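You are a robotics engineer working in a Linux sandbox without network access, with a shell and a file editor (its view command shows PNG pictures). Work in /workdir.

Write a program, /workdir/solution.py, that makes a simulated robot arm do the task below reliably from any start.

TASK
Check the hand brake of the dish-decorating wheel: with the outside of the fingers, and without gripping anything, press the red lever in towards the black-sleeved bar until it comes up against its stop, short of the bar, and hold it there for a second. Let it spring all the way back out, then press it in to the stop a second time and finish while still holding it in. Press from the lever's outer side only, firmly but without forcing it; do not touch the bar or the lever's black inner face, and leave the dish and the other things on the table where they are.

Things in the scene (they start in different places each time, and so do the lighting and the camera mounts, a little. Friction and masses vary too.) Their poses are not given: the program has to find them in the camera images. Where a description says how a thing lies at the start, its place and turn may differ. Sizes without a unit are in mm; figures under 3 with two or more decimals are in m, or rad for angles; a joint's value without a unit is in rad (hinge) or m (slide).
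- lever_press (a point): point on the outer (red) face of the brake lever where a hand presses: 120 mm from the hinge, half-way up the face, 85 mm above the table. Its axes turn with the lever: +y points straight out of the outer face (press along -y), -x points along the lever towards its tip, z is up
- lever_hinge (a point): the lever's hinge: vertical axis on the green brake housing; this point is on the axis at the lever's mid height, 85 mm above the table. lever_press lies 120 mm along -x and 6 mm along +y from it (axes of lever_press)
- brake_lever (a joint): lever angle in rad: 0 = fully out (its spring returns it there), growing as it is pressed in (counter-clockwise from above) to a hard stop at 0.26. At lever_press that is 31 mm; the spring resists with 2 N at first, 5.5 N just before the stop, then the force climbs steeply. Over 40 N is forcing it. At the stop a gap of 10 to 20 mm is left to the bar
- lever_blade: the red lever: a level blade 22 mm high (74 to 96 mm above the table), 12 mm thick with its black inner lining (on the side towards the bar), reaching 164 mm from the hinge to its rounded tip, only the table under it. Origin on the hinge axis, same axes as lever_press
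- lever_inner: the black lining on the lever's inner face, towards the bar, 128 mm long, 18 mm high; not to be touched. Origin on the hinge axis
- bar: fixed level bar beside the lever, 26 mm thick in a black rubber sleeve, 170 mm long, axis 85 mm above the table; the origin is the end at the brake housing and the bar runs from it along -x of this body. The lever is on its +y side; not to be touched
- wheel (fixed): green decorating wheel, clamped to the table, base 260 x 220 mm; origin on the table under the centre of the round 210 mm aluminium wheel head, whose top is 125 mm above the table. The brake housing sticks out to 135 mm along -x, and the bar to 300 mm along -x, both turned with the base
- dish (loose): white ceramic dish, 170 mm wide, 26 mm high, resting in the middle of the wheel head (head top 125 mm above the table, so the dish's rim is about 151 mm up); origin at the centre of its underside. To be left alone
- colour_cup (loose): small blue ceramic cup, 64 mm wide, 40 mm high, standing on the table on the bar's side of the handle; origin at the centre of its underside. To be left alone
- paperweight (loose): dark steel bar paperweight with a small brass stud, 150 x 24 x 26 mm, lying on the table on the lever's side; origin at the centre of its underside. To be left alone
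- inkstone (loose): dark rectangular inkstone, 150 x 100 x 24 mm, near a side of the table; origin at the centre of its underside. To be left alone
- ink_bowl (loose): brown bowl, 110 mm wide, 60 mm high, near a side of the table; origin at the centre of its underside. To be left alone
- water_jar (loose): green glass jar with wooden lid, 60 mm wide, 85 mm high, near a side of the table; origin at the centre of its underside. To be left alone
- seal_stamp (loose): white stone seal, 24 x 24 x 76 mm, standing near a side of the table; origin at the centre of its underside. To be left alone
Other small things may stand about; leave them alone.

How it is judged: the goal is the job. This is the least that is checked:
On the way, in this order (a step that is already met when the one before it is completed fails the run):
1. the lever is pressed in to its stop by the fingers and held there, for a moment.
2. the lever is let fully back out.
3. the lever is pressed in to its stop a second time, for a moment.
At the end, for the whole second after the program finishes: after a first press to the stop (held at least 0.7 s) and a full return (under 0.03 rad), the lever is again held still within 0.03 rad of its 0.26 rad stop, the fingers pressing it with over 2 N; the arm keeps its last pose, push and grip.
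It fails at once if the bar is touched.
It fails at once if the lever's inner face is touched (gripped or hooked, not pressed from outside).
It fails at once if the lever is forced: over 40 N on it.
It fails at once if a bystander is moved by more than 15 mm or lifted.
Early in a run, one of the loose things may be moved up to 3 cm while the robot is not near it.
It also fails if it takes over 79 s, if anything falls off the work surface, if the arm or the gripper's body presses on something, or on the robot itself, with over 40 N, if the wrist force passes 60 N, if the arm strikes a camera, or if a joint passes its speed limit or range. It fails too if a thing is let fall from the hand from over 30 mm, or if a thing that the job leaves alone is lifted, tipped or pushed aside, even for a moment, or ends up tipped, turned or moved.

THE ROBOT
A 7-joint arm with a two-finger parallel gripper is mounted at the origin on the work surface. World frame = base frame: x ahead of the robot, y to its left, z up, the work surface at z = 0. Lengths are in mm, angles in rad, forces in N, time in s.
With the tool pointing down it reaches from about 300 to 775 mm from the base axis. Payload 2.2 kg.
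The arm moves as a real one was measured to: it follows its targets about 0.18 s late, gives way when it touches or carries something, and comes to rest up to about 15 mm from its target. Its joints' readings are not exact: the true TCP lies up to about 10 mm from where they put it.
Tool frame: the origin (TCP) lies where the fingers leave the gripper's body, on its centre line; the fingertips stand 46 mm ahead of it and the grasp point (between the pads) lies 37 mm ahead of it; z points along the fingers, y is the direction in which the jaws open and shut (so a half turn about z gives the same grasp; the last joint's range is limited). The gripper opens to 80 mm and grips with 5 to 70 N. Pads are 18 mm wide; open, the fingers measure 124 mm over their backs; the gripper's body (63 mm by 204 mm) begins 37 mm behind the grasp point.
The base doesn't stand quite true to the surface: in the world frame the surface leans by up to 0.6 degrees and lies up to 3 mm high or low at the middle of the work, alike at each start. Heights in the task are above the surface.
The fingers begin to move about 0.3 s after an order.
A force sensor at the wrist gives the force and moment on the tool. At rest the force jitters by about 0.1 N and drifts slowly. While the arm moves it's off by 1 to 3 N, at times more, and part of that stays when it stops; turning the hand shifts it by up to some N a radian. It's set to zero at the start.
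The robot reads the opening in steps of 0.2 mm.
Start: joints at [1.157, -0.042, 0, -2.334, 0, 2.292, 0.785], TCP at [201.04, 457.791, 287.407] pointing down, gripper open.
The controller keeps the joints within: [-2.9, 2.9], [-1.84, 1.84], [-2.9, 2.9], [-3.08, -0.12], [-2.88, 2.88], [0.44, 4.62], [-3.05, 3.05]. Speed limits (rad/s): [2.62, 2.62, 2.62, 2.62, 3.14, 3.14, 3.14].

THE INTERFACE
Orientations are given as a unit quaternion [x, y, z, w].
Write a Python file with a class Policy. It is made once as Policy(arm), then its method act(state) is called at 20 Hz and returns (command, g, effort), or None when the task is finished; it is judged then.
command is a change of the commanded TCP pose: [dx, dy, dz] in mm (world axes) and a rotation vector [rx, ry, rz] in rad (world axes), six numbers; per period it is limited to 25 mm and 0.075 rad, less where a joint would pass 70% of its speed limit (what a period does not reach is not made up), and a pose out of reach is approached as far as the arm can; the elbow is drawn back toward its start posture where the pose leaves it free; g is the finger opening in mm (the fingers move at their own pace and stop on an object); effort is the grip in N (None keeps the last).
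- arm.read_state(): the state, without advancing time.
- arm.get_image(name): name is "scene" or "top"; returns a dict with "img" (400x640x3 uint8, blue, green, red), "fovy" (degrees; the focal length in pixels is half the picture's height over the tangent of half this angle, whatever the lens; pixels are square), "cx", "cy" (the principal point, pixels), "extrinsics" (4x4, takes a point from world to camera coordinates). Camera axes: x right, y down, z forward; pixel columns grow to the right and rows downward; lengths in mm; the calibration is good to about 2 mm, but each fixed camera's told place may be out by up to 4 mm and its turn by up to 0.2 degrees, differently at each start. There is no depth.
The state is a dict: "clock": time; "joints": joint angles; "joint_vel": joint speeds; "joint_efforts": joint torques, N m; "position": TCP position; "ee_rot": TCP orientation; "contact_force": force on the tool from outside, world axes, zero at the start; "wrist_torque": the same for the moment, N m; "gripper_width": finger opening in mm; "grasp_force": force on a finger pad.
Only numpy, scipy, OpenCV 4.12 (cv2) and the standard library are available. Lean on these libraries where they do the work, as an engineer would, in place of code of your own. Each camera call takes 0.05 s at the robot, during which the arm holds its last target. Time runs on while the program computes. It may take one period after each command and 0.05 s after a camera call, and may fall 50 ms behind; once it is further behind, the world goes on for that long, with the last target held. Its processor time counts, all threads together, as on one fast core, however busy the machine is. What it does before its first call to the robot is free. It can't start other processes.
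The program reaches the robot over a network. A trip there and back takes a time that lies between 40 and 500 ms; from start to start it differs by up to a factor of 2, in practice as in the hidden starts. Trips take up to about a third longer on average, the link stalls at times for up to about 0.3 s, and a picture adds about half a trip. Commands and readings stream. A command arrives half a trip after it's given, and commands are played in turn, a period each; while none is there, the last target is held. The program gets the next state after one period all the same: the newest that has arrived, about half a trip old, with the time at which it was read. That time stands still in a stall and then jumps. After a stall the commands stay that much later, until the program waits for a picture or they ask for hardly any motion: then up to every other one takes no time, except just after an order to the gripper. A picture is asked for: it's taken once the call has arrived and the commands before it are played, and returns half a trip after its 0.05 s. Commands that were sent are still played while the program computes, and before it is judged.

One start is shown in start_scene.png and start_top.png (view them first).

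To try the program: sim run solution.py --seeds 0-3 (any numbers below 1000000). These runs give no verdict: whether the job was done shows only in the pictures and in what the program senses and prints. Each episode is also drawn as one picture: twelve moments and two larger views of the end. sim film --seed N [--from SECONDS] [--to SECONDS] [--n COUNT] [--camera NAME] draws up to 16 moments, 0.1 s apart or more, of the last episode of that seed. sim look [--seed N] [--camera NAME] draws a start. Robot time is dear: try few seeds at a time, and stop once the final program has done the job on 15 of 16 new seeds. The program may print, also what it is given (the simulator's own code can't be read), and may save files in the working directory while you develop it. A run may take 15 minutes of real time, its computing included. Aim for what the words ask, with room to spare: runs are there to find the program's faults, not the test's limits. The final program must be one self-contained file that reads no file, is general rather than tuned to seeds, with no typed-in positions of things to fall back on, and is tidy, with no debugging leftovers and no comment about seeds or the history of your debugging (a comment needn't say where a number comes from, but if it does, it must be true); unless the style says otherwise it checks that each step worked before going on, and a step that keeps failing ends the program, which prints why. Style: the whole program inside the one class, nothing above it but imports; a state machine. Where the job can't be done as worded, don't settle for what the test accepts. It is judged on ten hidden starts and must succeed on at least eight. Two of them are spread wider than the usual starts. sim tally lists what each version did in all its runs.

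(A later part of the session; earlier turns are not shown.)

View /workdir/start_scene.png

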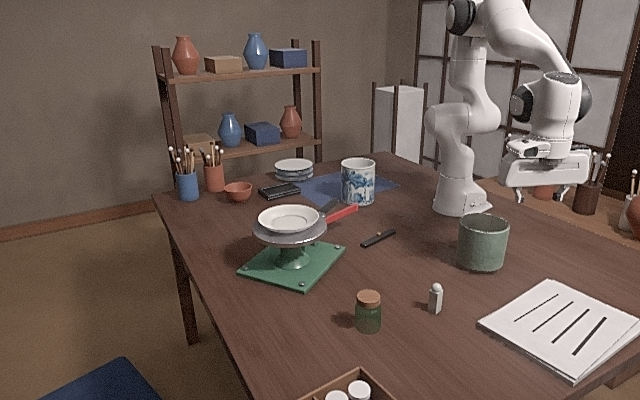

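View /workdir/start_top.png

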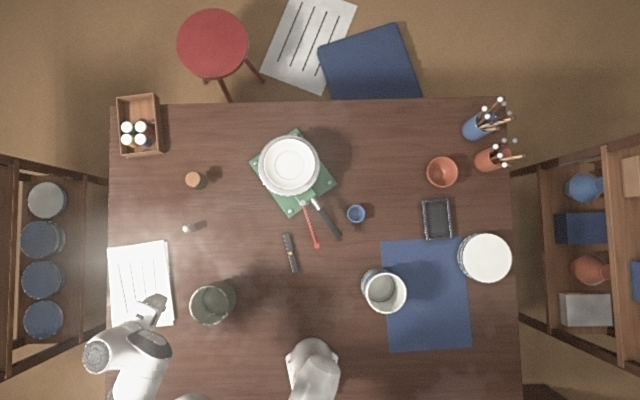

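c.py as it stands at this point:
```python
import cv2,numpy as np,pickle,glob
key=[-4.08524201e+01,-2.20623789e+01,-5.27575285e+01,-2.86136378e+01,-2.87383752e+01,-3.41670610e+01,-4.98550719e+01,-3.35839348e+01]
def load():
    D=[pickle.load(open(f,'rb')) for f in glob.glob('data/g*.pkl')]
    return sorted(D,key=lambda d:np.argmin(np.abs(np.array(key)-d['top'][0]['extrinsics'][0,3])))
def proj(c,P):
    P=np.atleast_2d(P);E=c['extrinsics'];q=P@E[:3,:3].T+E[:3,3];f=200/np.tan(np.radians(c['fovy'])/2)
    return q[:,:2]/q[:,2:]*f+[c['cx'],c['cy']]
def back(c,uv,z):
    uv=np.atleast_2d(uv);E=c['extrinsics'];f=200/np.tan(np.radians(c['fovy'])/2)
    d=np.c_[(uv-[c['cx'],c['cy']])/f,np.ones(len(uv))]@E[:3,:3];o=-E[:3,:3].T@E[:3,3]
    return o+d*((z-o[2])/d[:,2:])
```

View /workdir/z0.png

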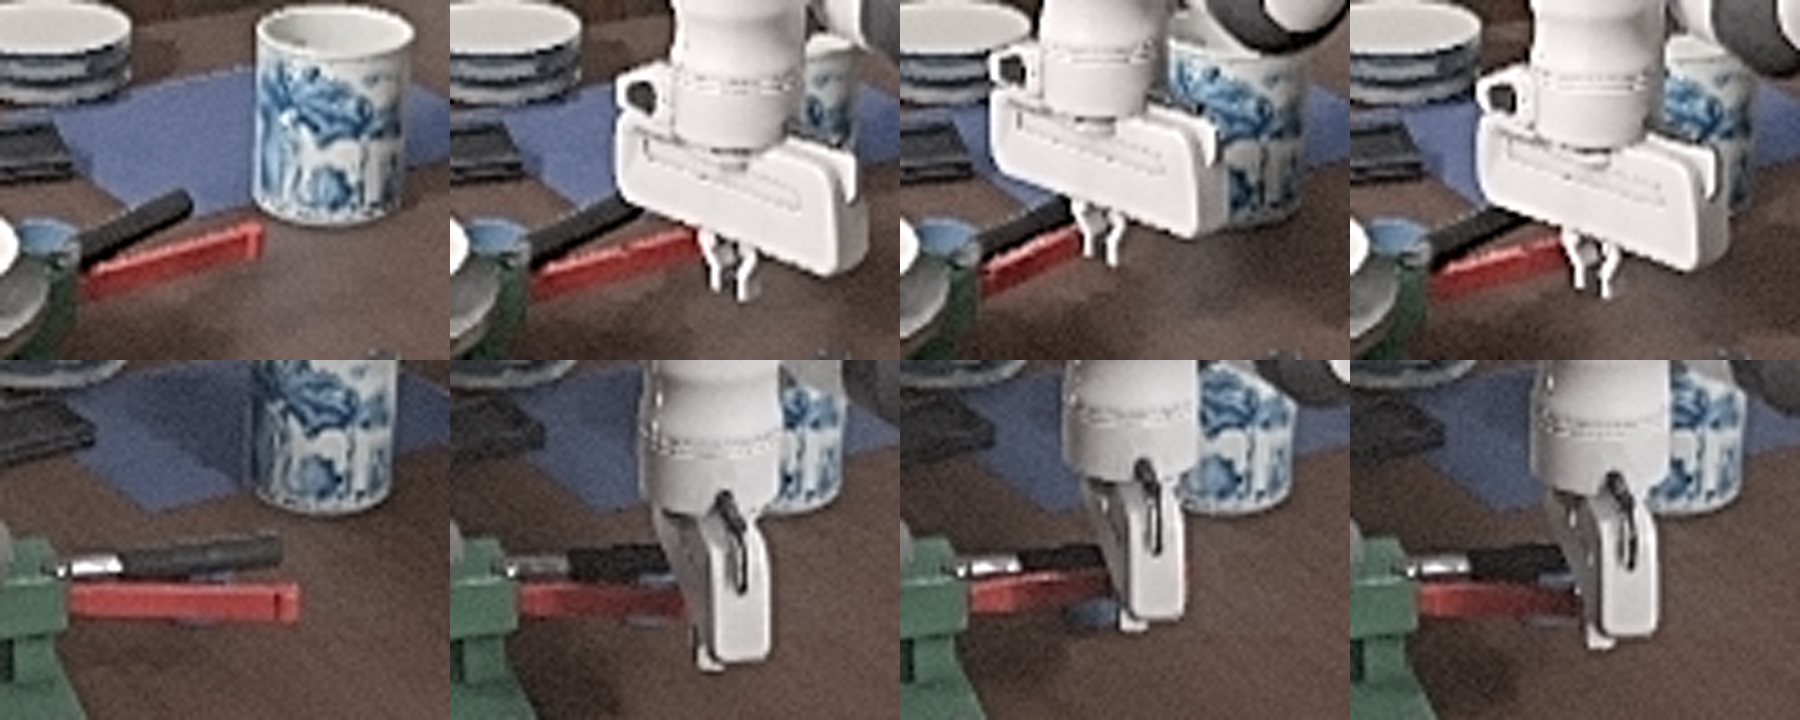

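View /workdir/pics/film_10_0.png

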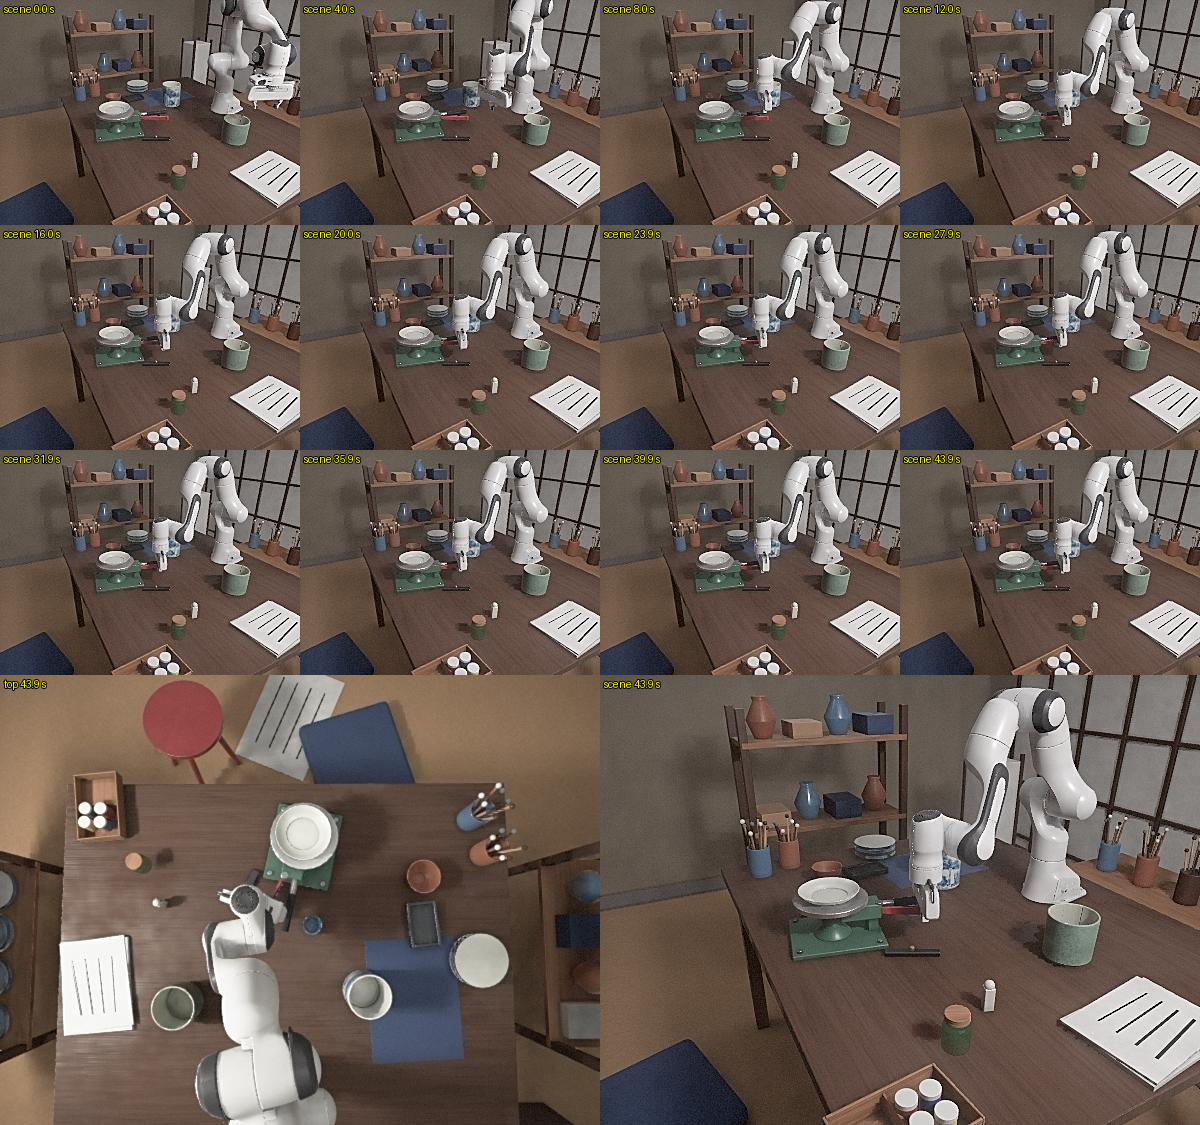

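```bash
cd /workdir; cat > solution.py <<'E'
import cv2
import numpy as np
from scipy.spatial.transform import Rotation


class Policy:
    """Presses the brake lever to its stop twice with the back of the shut fingers.

    locate -> hover -> lower -> press -> hold -> release -> press -> hold -> done

    The top camera finds the lever, the wrist force finds its stop, and the scene
    camera confirms its angle. A press that fails is backed out of and repeated.
    Units: mm, rad, N, s.
    """

    PERIOD = 0.05

    # The lever.
    LENGTH = 164.0
    PRESS_RADIUS = 120.0
    HALF_THICKNESS = 6.0
    BOTTOM_Z, TOP_Z = 74.0, 96.0
    STOP_ANGLE = 0.26
    STROKE = 31.0

    # The hand. Depths are the TCP's, along the push, from the resting lever's outer face.
    GRIP = 20.0
    HOVER_Z = 220.0
    PRESS_Z = 121.0         # fingertips level with the blade's lower edge, body above the bar
    PUSH_ANGLE = 0.2        # the push is square to the lever at this lever angle
    STANDOFF_DEPTH = -45.0
    TOUCH_DEPTH = -10.0     # where the finger's back is expected to meet the lever
    DEPTH_DOUBT = 20.0      # error of camera and joint readings together

    # Motion.
    TRAVEL_SPEED, LOWER_SPEED, RELEASE_SPEED = 130.0, 65.0, 30.0
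    PRESS_SPEED, FIRM_SPEED = 11.0, 6.0
    TURN_SPEED = 0.6
    TRACK_GAIN = 0.6        # 1/s; low because of the link's delay
    LINK_DELAY = 1.0        # allowed for a command to show in the readings

    # Forces.
    TOUCH_FORCE = 1.2
    SPRING_FORCE = 7.5      # more than the spring alone can give
    PRESS_FORCE = 11.5
    BUMP_FORCE = 10.0
    MAX_FORCE = 30.0

    HOLD_TIME = 1.3
    ANGLE_DOUBT = 0.08      # of the lever angle as the scene camera sees it
    TRIES = 3
    TIME_LIMIT = 76.0

    def __init__(self, arm):
        self.arm = arm
        self.state = None
        self.history = []           # (clock, position, force), one entry per new reading
        self.path = []              # queued commands of the current move
        self.moved_at = 0.0
        self.presses = 0
        self.setbacks = 0
        self.failure = None
        self.enter(self.locate)

    # ---------------------------------------------------------------- state machine

    def act(self, state):
        self.state = state
        if not self.history or state["clock"] > self.history[-1][0]:
            self.history.append((state["clock"], state["position"], state["contact_force"]))
        if self.phase is not None and state["clock"] > self.TIME_LIMIT:
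            self.stop(f"out of time in state '{self.phase.__name__}'")
        if self.phase is None:
            return None
        first, self.first = self.first, False
        command = self.phase(first)
        if command is None:
            command = np.zeros(6)
        else:
            self.moved_at = state["clock"]
        return command, 0.0, self.GRIP

    def enter(self, phase):
        self.phase = phase
        self.first = True
        self.tries = 0
        self.path = []

    def stop(self, reason):
        print(f"Failed: {reason}.")
        self.enter(None)

    def setback(self, reason):
        """Backs away from the lever, to press again or, after too many tries, to give up."""
        print(f"Press {self.presses + 1}: {reason}.")
        self.setbacks += 1
        if self.setbacks >= self.TRIES:
            self.failure = f"the press went wrong {self.setbacks} times, last because {reason}"
        self.enter(self.release)

    def locate(self, first):
        lever = self.find_lever(self.arm.get_image("top"))
        if lever is None:
            self.tries += 1
            if self.tries >= self.TRIES:
                self.stop("the top camera shows no red lever on a green wheel")
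            return None
        self.hinge, self.along = lever
        self.outward = np.array([self.along[1], -self.along[0]])
        self.rest_line = self.find_rest_line(self.arm.get_image("scene"))

        heading = np.arctan2(-self.outward[1], -self.outward[0]) + self.PUSH_ANGLE
        self.push = np.array([np.cos(heading), np.sin(heading), 0.0])
        face = self.hinge + self.PRESS_RADIUS * self.along + self.HALF_THICKNESS * self.outward
        self.face = np.r_[face, self.PRESS_Z]
        self.standoff = self.face + self.STANDOFF_DEPTH * self.push
        self.orientation = self.hand_orientation(heading)
        self.enter(self.hover)
        return None

    def hover(self, first):
        goal = np.r_[self.standoff[:2], self.HOVER_Z]
        if self.path or not (first or self.at_rest()):
            return self.follow_path()
        if self.is_at(goal, 5.0) and self.state["gripper_width"] < 3.0:
            self.enter(self.lower)
        else:
            self.plan_move(goal, self.TRAVEL_SPEED, "the shut hand does not get above the lever")
        return None

    def lower(self, first):
        if first:
            self.tare()
        if np.linalg.norm(self.force()) > self.BUMP_FORCE:
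            self.failure = "the hand met something on its way down beside the lever"
            self.enter(self.withdraw)
            return None
        if self.path or not (first or self.at_rest()):
            return self.follow_path()
        if self.is_at(self.standoff, 4.0):
            self.enter(self.press)
        else:
            self.plan_move(self.standoff, self.LOWER_SPEED, "the hand does not get beside the lever")
        return None

    def press(self, first):
        if first:
            self.tare()
            self.advance = 0.0
            self.touch_depth = self.depth()
        force, depth = self.pressing_force(), self.depth()
        if force < self.TOUCH_FORCE:
            self.touch_depth = depth

        if np.linalg.norm(self.force()) > self.MAX_FORCE:
            return self.setback("the force got too high")
        if self.touch_depth > self.TOUCH_DEPTH + self.DEPTH_DOUBT + self.STROKE / 2:
            self.failure = "the fingers felt no lever where the camera saw it"
            return self.enter(self.withdraw)
        if depth > self.TOUCH_DEPTH + self.STROKE + self.DEPTH_DOUBT:
            return self.setback("no stop was felt")
        if force > self.PRESS_FORCE:
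            return self.enter(self.hold)

        if force > self.SPRING_FORCE:
            velocity = self.FIRM_SPEED * self.push
        else:
            velocity = self.PRESS_SPEED * self.push + self.TRACK_GAIN * self.off_line()
        self.advance += velocity @ self.push * self.PERIOD
        return np.r_[velocity * self.PERIOD, 0.0, 0.0, 0.0]

    def hold(self, first):
        force = self.pressing_force()
        if np.linalg.norm(self.force()) > self.MAX_FORCE:
            return self.setback("the force got too high")
        if not self.at_rest():
            return None
        if force < self.SPRING_FORCE:
            return self.setback("the force fell away")
        if not self.at_rest(self.HOLD_TIME):
            return None

        travel = self.depth() - self.touch_depth
        angle = self.lever_angle()
        if angle is None:
            at_stop = travel > 0.75 * self.STROKE
        else:
            at_stop = angle > self.STOP_ANGLE - self.ANGLE_DOUBT
        report = f"{force:.1f} N after {travel:.1f} mm, {self.describe(angle)}"
        if not at_stop:
            return self.setback(f"it stuck short of the stop ({report})")
        self.presses += 1
        print(f"Press {self.presses} held at the stop: {report}.")
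        return self.enter(self.release if self.presses < 2 else None)

    def release(self, first):
        if first:
            self.queue(-self.advance * self.push, np.zeros(3), self.RELEASE_SPEED)
        if self.path or not self.at_rest():
            return self.follow_path()
        if self.failure:
            return self.enter(self.withdraw)
        if not self.is_at(self.standoff, 12.0):
            return self.plan_move(self.standoff, self.RELEASE_SPEED, "the hand does not come clear")
        return self.enter(self.check_return)

    def check_return(self, first):
        angle = self.lever_angle()
        if angle is None or angle < self.ANGLE_DOUBT:
            print(f"Released: fingers clear, {self.describe(angle)}.")
            return self.enter(self.press)
        self.tries += 1
        if self.tries >= self.TRIES:
            self.failure = f"the lever does not spring back out ({self.describe(angle)})"
            self.enter(self.withdraw)
        return None

    def withdraw(self, first):
        if first:
            rise = self.HOVER_Z - self.state["position"][2]
            self.queue(np.array([0.0, 0.0, rise]), np.zeros(3), self.LOWER_SPEED)
        if self.path or not self.at_rest():
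            return self.follow_path()
        return self.stop(self.failure)

    # ---------------------------------------------------------------- motion

    def hand_orientation(self, heading):
        """Fingers down, jaw axis along the push: of the two ways, the one with joint 7 nearer zero."""
        bearing = np.arctan2(self.standoff[1], self.standoff[0])
        neutral = bearing + np.pi / 4
        yaw = neutral + (heading - neutral) % np.pi - np.pi / 2
        return Rotation.from_euler("xz", [np.pi, yaw])

    def turn_left(self):
        return (self.orientation * Rotation.from_quat(self.state["ee_rot"]).inv()).as_rotvec()

    def is_at(self, goal, tolerance):
        return (np.linalg.norm(goal - self.state["position"]) < tolerance
                and np.linalg.norm(self.turn_left()) < 0.06)

    def plan_move(self, goal, speed, complaint):
        """Queues the way that is left to the goal; repeating this removes the arm's resting error."""
        self.tries += 1
        if self.tries > 2 * self.TRIES:
            self.stop(complaint)
        else:
            self.queue(goal - self.state["position"], self.turn_left(), speed)

    def queue(self, shift, turn, speed):
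        duration = max(np.linalg.norm(shift) / speed, np.linalg.norm(turn) / self.TURN_SPEED, 0.3)
        t = np.linspace(0.0, 1.0, int(duration / self.PERIOD) + 2)
        self.path = list(np.outer(np.diff(t * t * (3 - 2 * t)), np.r_[shift, turn]))

    def follow_path(self):
        return self.path.pop(0) if self.path else None

    def depth(self):
        return (self.state["position"] - self.face) @ self.push

    def off_line(self):
        """The way back to the line of the push, from which joint friction pulls the hand."""
        return self.face + self.depth() * self.push - self.state["position"]

    # ---------------------------------------------------------------- touch

    def recent(self, span):
        """Positions and forces read over at least the last span seconds."""
        start = len(self.history) - 1
        while start > 0 and self.history[start][0] > self.history[-1][0] - span:
            start -= 1
        _, positions, forces = zip(*self.history[start:])
        return np.array(positions), np.array(forces)

    def at_rest(self, span=0.3):
        """True once the commands have taken effect and the hand has been still for span seconds."""
        if self.state["clock"] < self.moved_at + self.LINK_DELAY + span - 0.3:
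            return False
        return np.ptp(self.recent(span)[0], axis=0).max() < 0.6

    def tare(self):
        self.force_zero = self.recent(0.3)[1].mean(axis=0)

    def force(self):
        return self.recent(0.08)[1].mean(axis=0) - self.force_zero

    def pressing_force(self):
        return -self.force() @ self.push

    # ---------------------------------------------------------------- vision

    @staticmethod
    def redness(camera):
        """High on the lever's pure red, low on the brown table and on terracotta."""
        b, g, r = cv2.split(cv2.GaussianBlur(camera["img"].astype(np.float32), (0, 0), 0.7))
        return np.maximum((r - g - np.abs(g - b)) / (r + g + b + 30), 0)

    @staticmethod
    def optics(camera):
        focal = camera["img"].shape[0] / 2 / np.tan(np.radians(camera["fovy"]) / 2)
        pose = np.asarray(camera["extrinsics"])
        return focal, np.array([camera["cx"], camera["cy"]]), pose[:3, :3], pose[:3, 3]

    def project(self, camera, points):
        focal, centre, turn, shift = self.optics(camera)
        local = points @ turn.T + shift
        return focal * local[:, :2] / local[:, 2:] + centre

    def unproject(self, camera, pixels, height):
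        """World x, y of the pixels' rays at the given height."""
        focal, centre, turn, shift = self.optics(camera)
        rays = np.c_[(pixels - centre) / focal, np.ones(len(pixels))] @ turn
        eye = -turn.T @ shift
        return eye[:2] + rays[:, :2] * (height - eye[2]) / rays[:, 2:]

    def find_lever(self, camera):
        """Hinge and direction to the tip of the thin red strip that has green at one end, or None."""
        ridge = cv2.morphologyEx(self.redness(camera), cv2.MORPH_TOPHAT, np.ones((11, 11), np.uint8))
        _, g, r = cv2.split(cv2.blur(camera["img"], (3, 3)).astype(np.int16))
        green = self.unproject(camera, np.argwhere(g > r + 6)[:, ::-1], self.BOTTOM_Z)
        best, most_green = None, 60
        for level in (0.06, 0.045, 0.08, 0.03, 0.11):
            _, labels, stats, _ = cv2.connectedComponentsWithStats((ridge > level).astype(np.uint8))
            areas = stats[:, cv2.CC_STAT_AREA]
            for label in np.flatnonzero((areas > 60) & (areas < 600)):
                blob = labels == label
                points = self.unproject(camera, np.argwhere(blob)[:, ::-1], self.TOP_Z)
                middle = np.average(points, axis=0, weights=ridge[blob])
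                variances, axes = np.linalg.eigh(np.cov(points.T, aweights=ridge[blob]))
                length = np.ptp(points @ axes[:, 1])
                if not (0.8 < length / self.LENGTH < 1.05 and variances[0] < 8.0 ** 2):
                    continue
                for along in (axes[:, 1], -axes[:, 1]):
                    hinge = middle + (((points - middle) @ along).max() - self.LENGTH) * along
                    count = np.sum(np.linalg.norm(green - hinge, axis=1) < 70.0)
                    if count > most_green:
                        best, most_green = (hinge, along), count
            if best is not None:
                break
        return best

    def blade_points(self, camera):
        """World x, y of the blade's middle in each scene picture column that shows its full height."""
        corners = np.array([np.r_[self.hinge + radius * self.along + side * self.outward, z]
                            for radius, side in ((10, 20), (10, -25), (180, 25), (180, -65))
                            for z in (self.BOTTOM_Z - 8, self.TOP_Z + 8)])
        swept = np.zeros(camera["img"].shape[:2], np.uint8)
        cv2.fillConvexPoly(swept, cv2.convexHull(self.project(camera, corners).astype(np.int32)), 1)
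        weight = np.clip((self.redness(camera) - 0.12) / 0.06, 0, 1) * swept
        height = weight.sum(axis=0)
        tall = height > 4
        if not tall.any():
            return np.empty((0, 2))
        columns = np.flatnonzero(tall & (height > 0.8 * np.median(height[tall])))
        rows = np.arange(len(weight)) @ weight[:, columns] / height[columns]
        return self.unproject(camera, np.c_[columns, rows], (self.BOTTOM_Z + self.TOP_Z) / 2)

    def find_rest_line(self, camera):
        """Pivot and direction of the resting lever as the scene camera sees it, or None."""
        points = self.blade_points(camera)
        if len(points) < 15:
            return None
        line = cv2.fitLine(points.astype(np.float32), cv2.DIST_HUBER, 1.0, 0.01, 0.001).ravel()
        along, middle = line[:2] * np.sign(line[:2] @ self.along), line[2:]
        if along @ self.along < np.cos(0.15):
            return None
        return middle + ((self.hinge - middle) @ along) * along, along

    def lever_angle(self):
        """The lever's angle from a new scene picture; None if too little of the blade shows."""
        if self.rest_line is None:
            return None
        pivot, along = self.rest_line
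        arms = self.blade_points(self.arm.get_image("scene")) - pivot
        arms = arms[np.linalg.norm(arms, axis=1) > 50.0]
        if len(arms) < 6:
            return None
        return float(np.median(np.arctan2(arms @ [-along[1], along[0]], arms @ along)))

    @staticmethod
    def describe(angle):
        return "lever hidden from the camera" if angle is None else f"lever seen at {angle:.2f} rad"
E
cat > tail.py <<'E'

import pickle
Base=Policy
class Rec:
    def __init__(s,arm,o): s.a=arm;s.o=o
    def get_image(s,n):
        c=s.a.get_image(n);s.o.pics.append((s.o.phase.__name__,c,s.o.state,n));return c
class Policy(Base):
    def __init__(s,arm):
        s.pics=[];s.log=[];s.cmd=np.zeros(3);Base.__init__(s,Rec(arm,s))
    def act(s,st):
        ph=s.phase.__name__ if s.phase else None
        r=Base.act(s,st)
        if r is None:
            k=s.pics[0][1]["extrinsics"][0,3];print('id %.2f'%k)
            pickle.dump(dict(log=s.log,pics=s.pics,geo=(s.hinge,s.along,s.outward),push=s.push,face=s.face),open(f'/workdir/data/r{k:.2f}.pkl','wb'))
        else:
            s.cmd=s.cmd+r[0][:3];s.log.append((ph,s.cmd,st))
        return r
E
cat > t1.py <<'E'
from c import *
from solution import Policy
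import time
class A:
    def get_image(s,n): return s.c
a=A()
for f in sorted(glob.glob('data/e*.pkl')):
    d=pickle.load(open(f,'rb'));p=Policy(a)
    t=time.time();p.hinge,p.along=p.find_lever(d['pics'][0][1]);print(time.time()-t);p.outward=np.array([p.along[1],-p.along[0]])
    p.rest_line=p.find_rest_line(d['pics'][1][1]);print(p.hinge,p.along,p.rest_line)
    for t,c,s,n in d['pics']:
        if n=='scene': a.c=c;print(t,p.lever_angle(),len(p.blade_points(c)))
for d in load():
    p=Policy(a);p.hinge,p.along=p.find_lever(d['top'][0]);p.outward=np.array([p.along[1],-p.along[0]])
    h2,a2=p.find_lever(d['top'][1])
    p.rest_line=p.find_rest_line(d['scene'][0]);a.c=d['scene'][1]
    print(p.hinge.round(1),(h2-p.hinge).round(1),p.along.round(3),((p.rest_line[0]-p.hinge)@p.outward).round(1),(p.rest_line[1]@p.outward).round(3),p.lever_angle())
c=dict(load()[0]['top'][0])
for i in range(17,41):
    c['img']=cv2.imread(f'pics/look_{i}.png');r=p.find_lever(c);print(i,r and (r[0].round(),np.degrees(np.arctan2(-r[1][1],-r[1][0])).round()))
E
python3 t1.py
```

```text
0.020776033401489258
[605.11370922 -13.34834221] [-0.99519734 -0.09788897] (array([605.291373  , -15.34331496]), array([-0.99605787, -0.08870569]))
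 -8.75299759699085e-05 39
down -0.003979373647200037 36
hold 0.273297585921353 21
rel -0.018632724623261706 28
0.0182497501373291
[620.45008973   6.89798429] [-0.87276938  0.48813279] (array([617.09406688,   0.98226378]), array([-0.8697837 ,  0.49343318]))
 0.0027408579357403144 47
down 0.034037792148270594 18
hold 0.27741438506282173 15
rel 0.006052291336398277 20
[620.5   6.9] [-0. -0.] [-0.873  0.488] -6.8 0.006 0.003370747917588946
[605.1 -13.3] [-0.   0.1] [-0.995 -0.098] -2.0 0.009 0.0008610370000254288
[630.2  81.3] [-1.4  2.1] [-0.717  0.697] 14.3 0.007 0.0012016467104944359
[564.4 -33.1] [-0.5  0.1] [-0.874  0.485] 3.3 0.035 0.008769076485352903
[674.1  68.3] [0.1 0. ] [-0.514  0.858] -4.0 -0.005 -0.0029111352239511506
[608.3  56.7] [0.3 0.3] [-0.899  0.439] -7.2 -0.001 -0.0021935137885210594
[574.8 108. ] [0.1 0.2] [-0.932  0.364] 5.0 0.03 -0.0008206306404648373
[530.2 244.4] [0. 0.] [-0.781  0.625] 3.9 0.008 -0.0009751687450867469
17 (array([687., 133.]), np.float64(-54.0))
18 (array([ 627., -117.]), np.float64(-41.0))
19 (array([523.,  99.]), np.float64(-15.0))
20 (array([ 536., -163.]), np.float64(16.0))
21 (array([625., 105.]), np.float64(-50.0))
22 (array([558.,  75.]), np.float64(-13.0))
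23 (array([609.,  12.]), np.float64(-20.0))
24 (array([645., -66.]), np.float64(-29.0))
25 (array([593., 102.]), np.float64(-44.0))
26 (array([561.,  84.]), np.float64(-18.0))
27 (array([575., -40.]), np.float64(-3.0))
28 (array([557., -73.]), np.float64(6.0))
29 (array([618., 181.]), np.float64(-44.0))
30 (array([562., -22.]), np.float64(-1.0))
31 (array([ 536., -211.]), np.float64(-5.0))
32 (array([617., -17.]), np.float64(9.0))
33 (array([605.,  20.]), np.float64(-6.0))
34 (array([547.,  70.]), np.float64(-33.0))
35 (array([618., 200.]), np.float64(-20.0))
36 (array([590., 118.]), np.float64(-53.0))
37 (array([ 600., -134.]), np.float64(-25.0))
38 (array([558., -25.]), np.float64(3.0))
39 (array([624., -26.]), np.float64(-49.0))
40 (array([566.,  -9.]), np.float64(-46.0))
```

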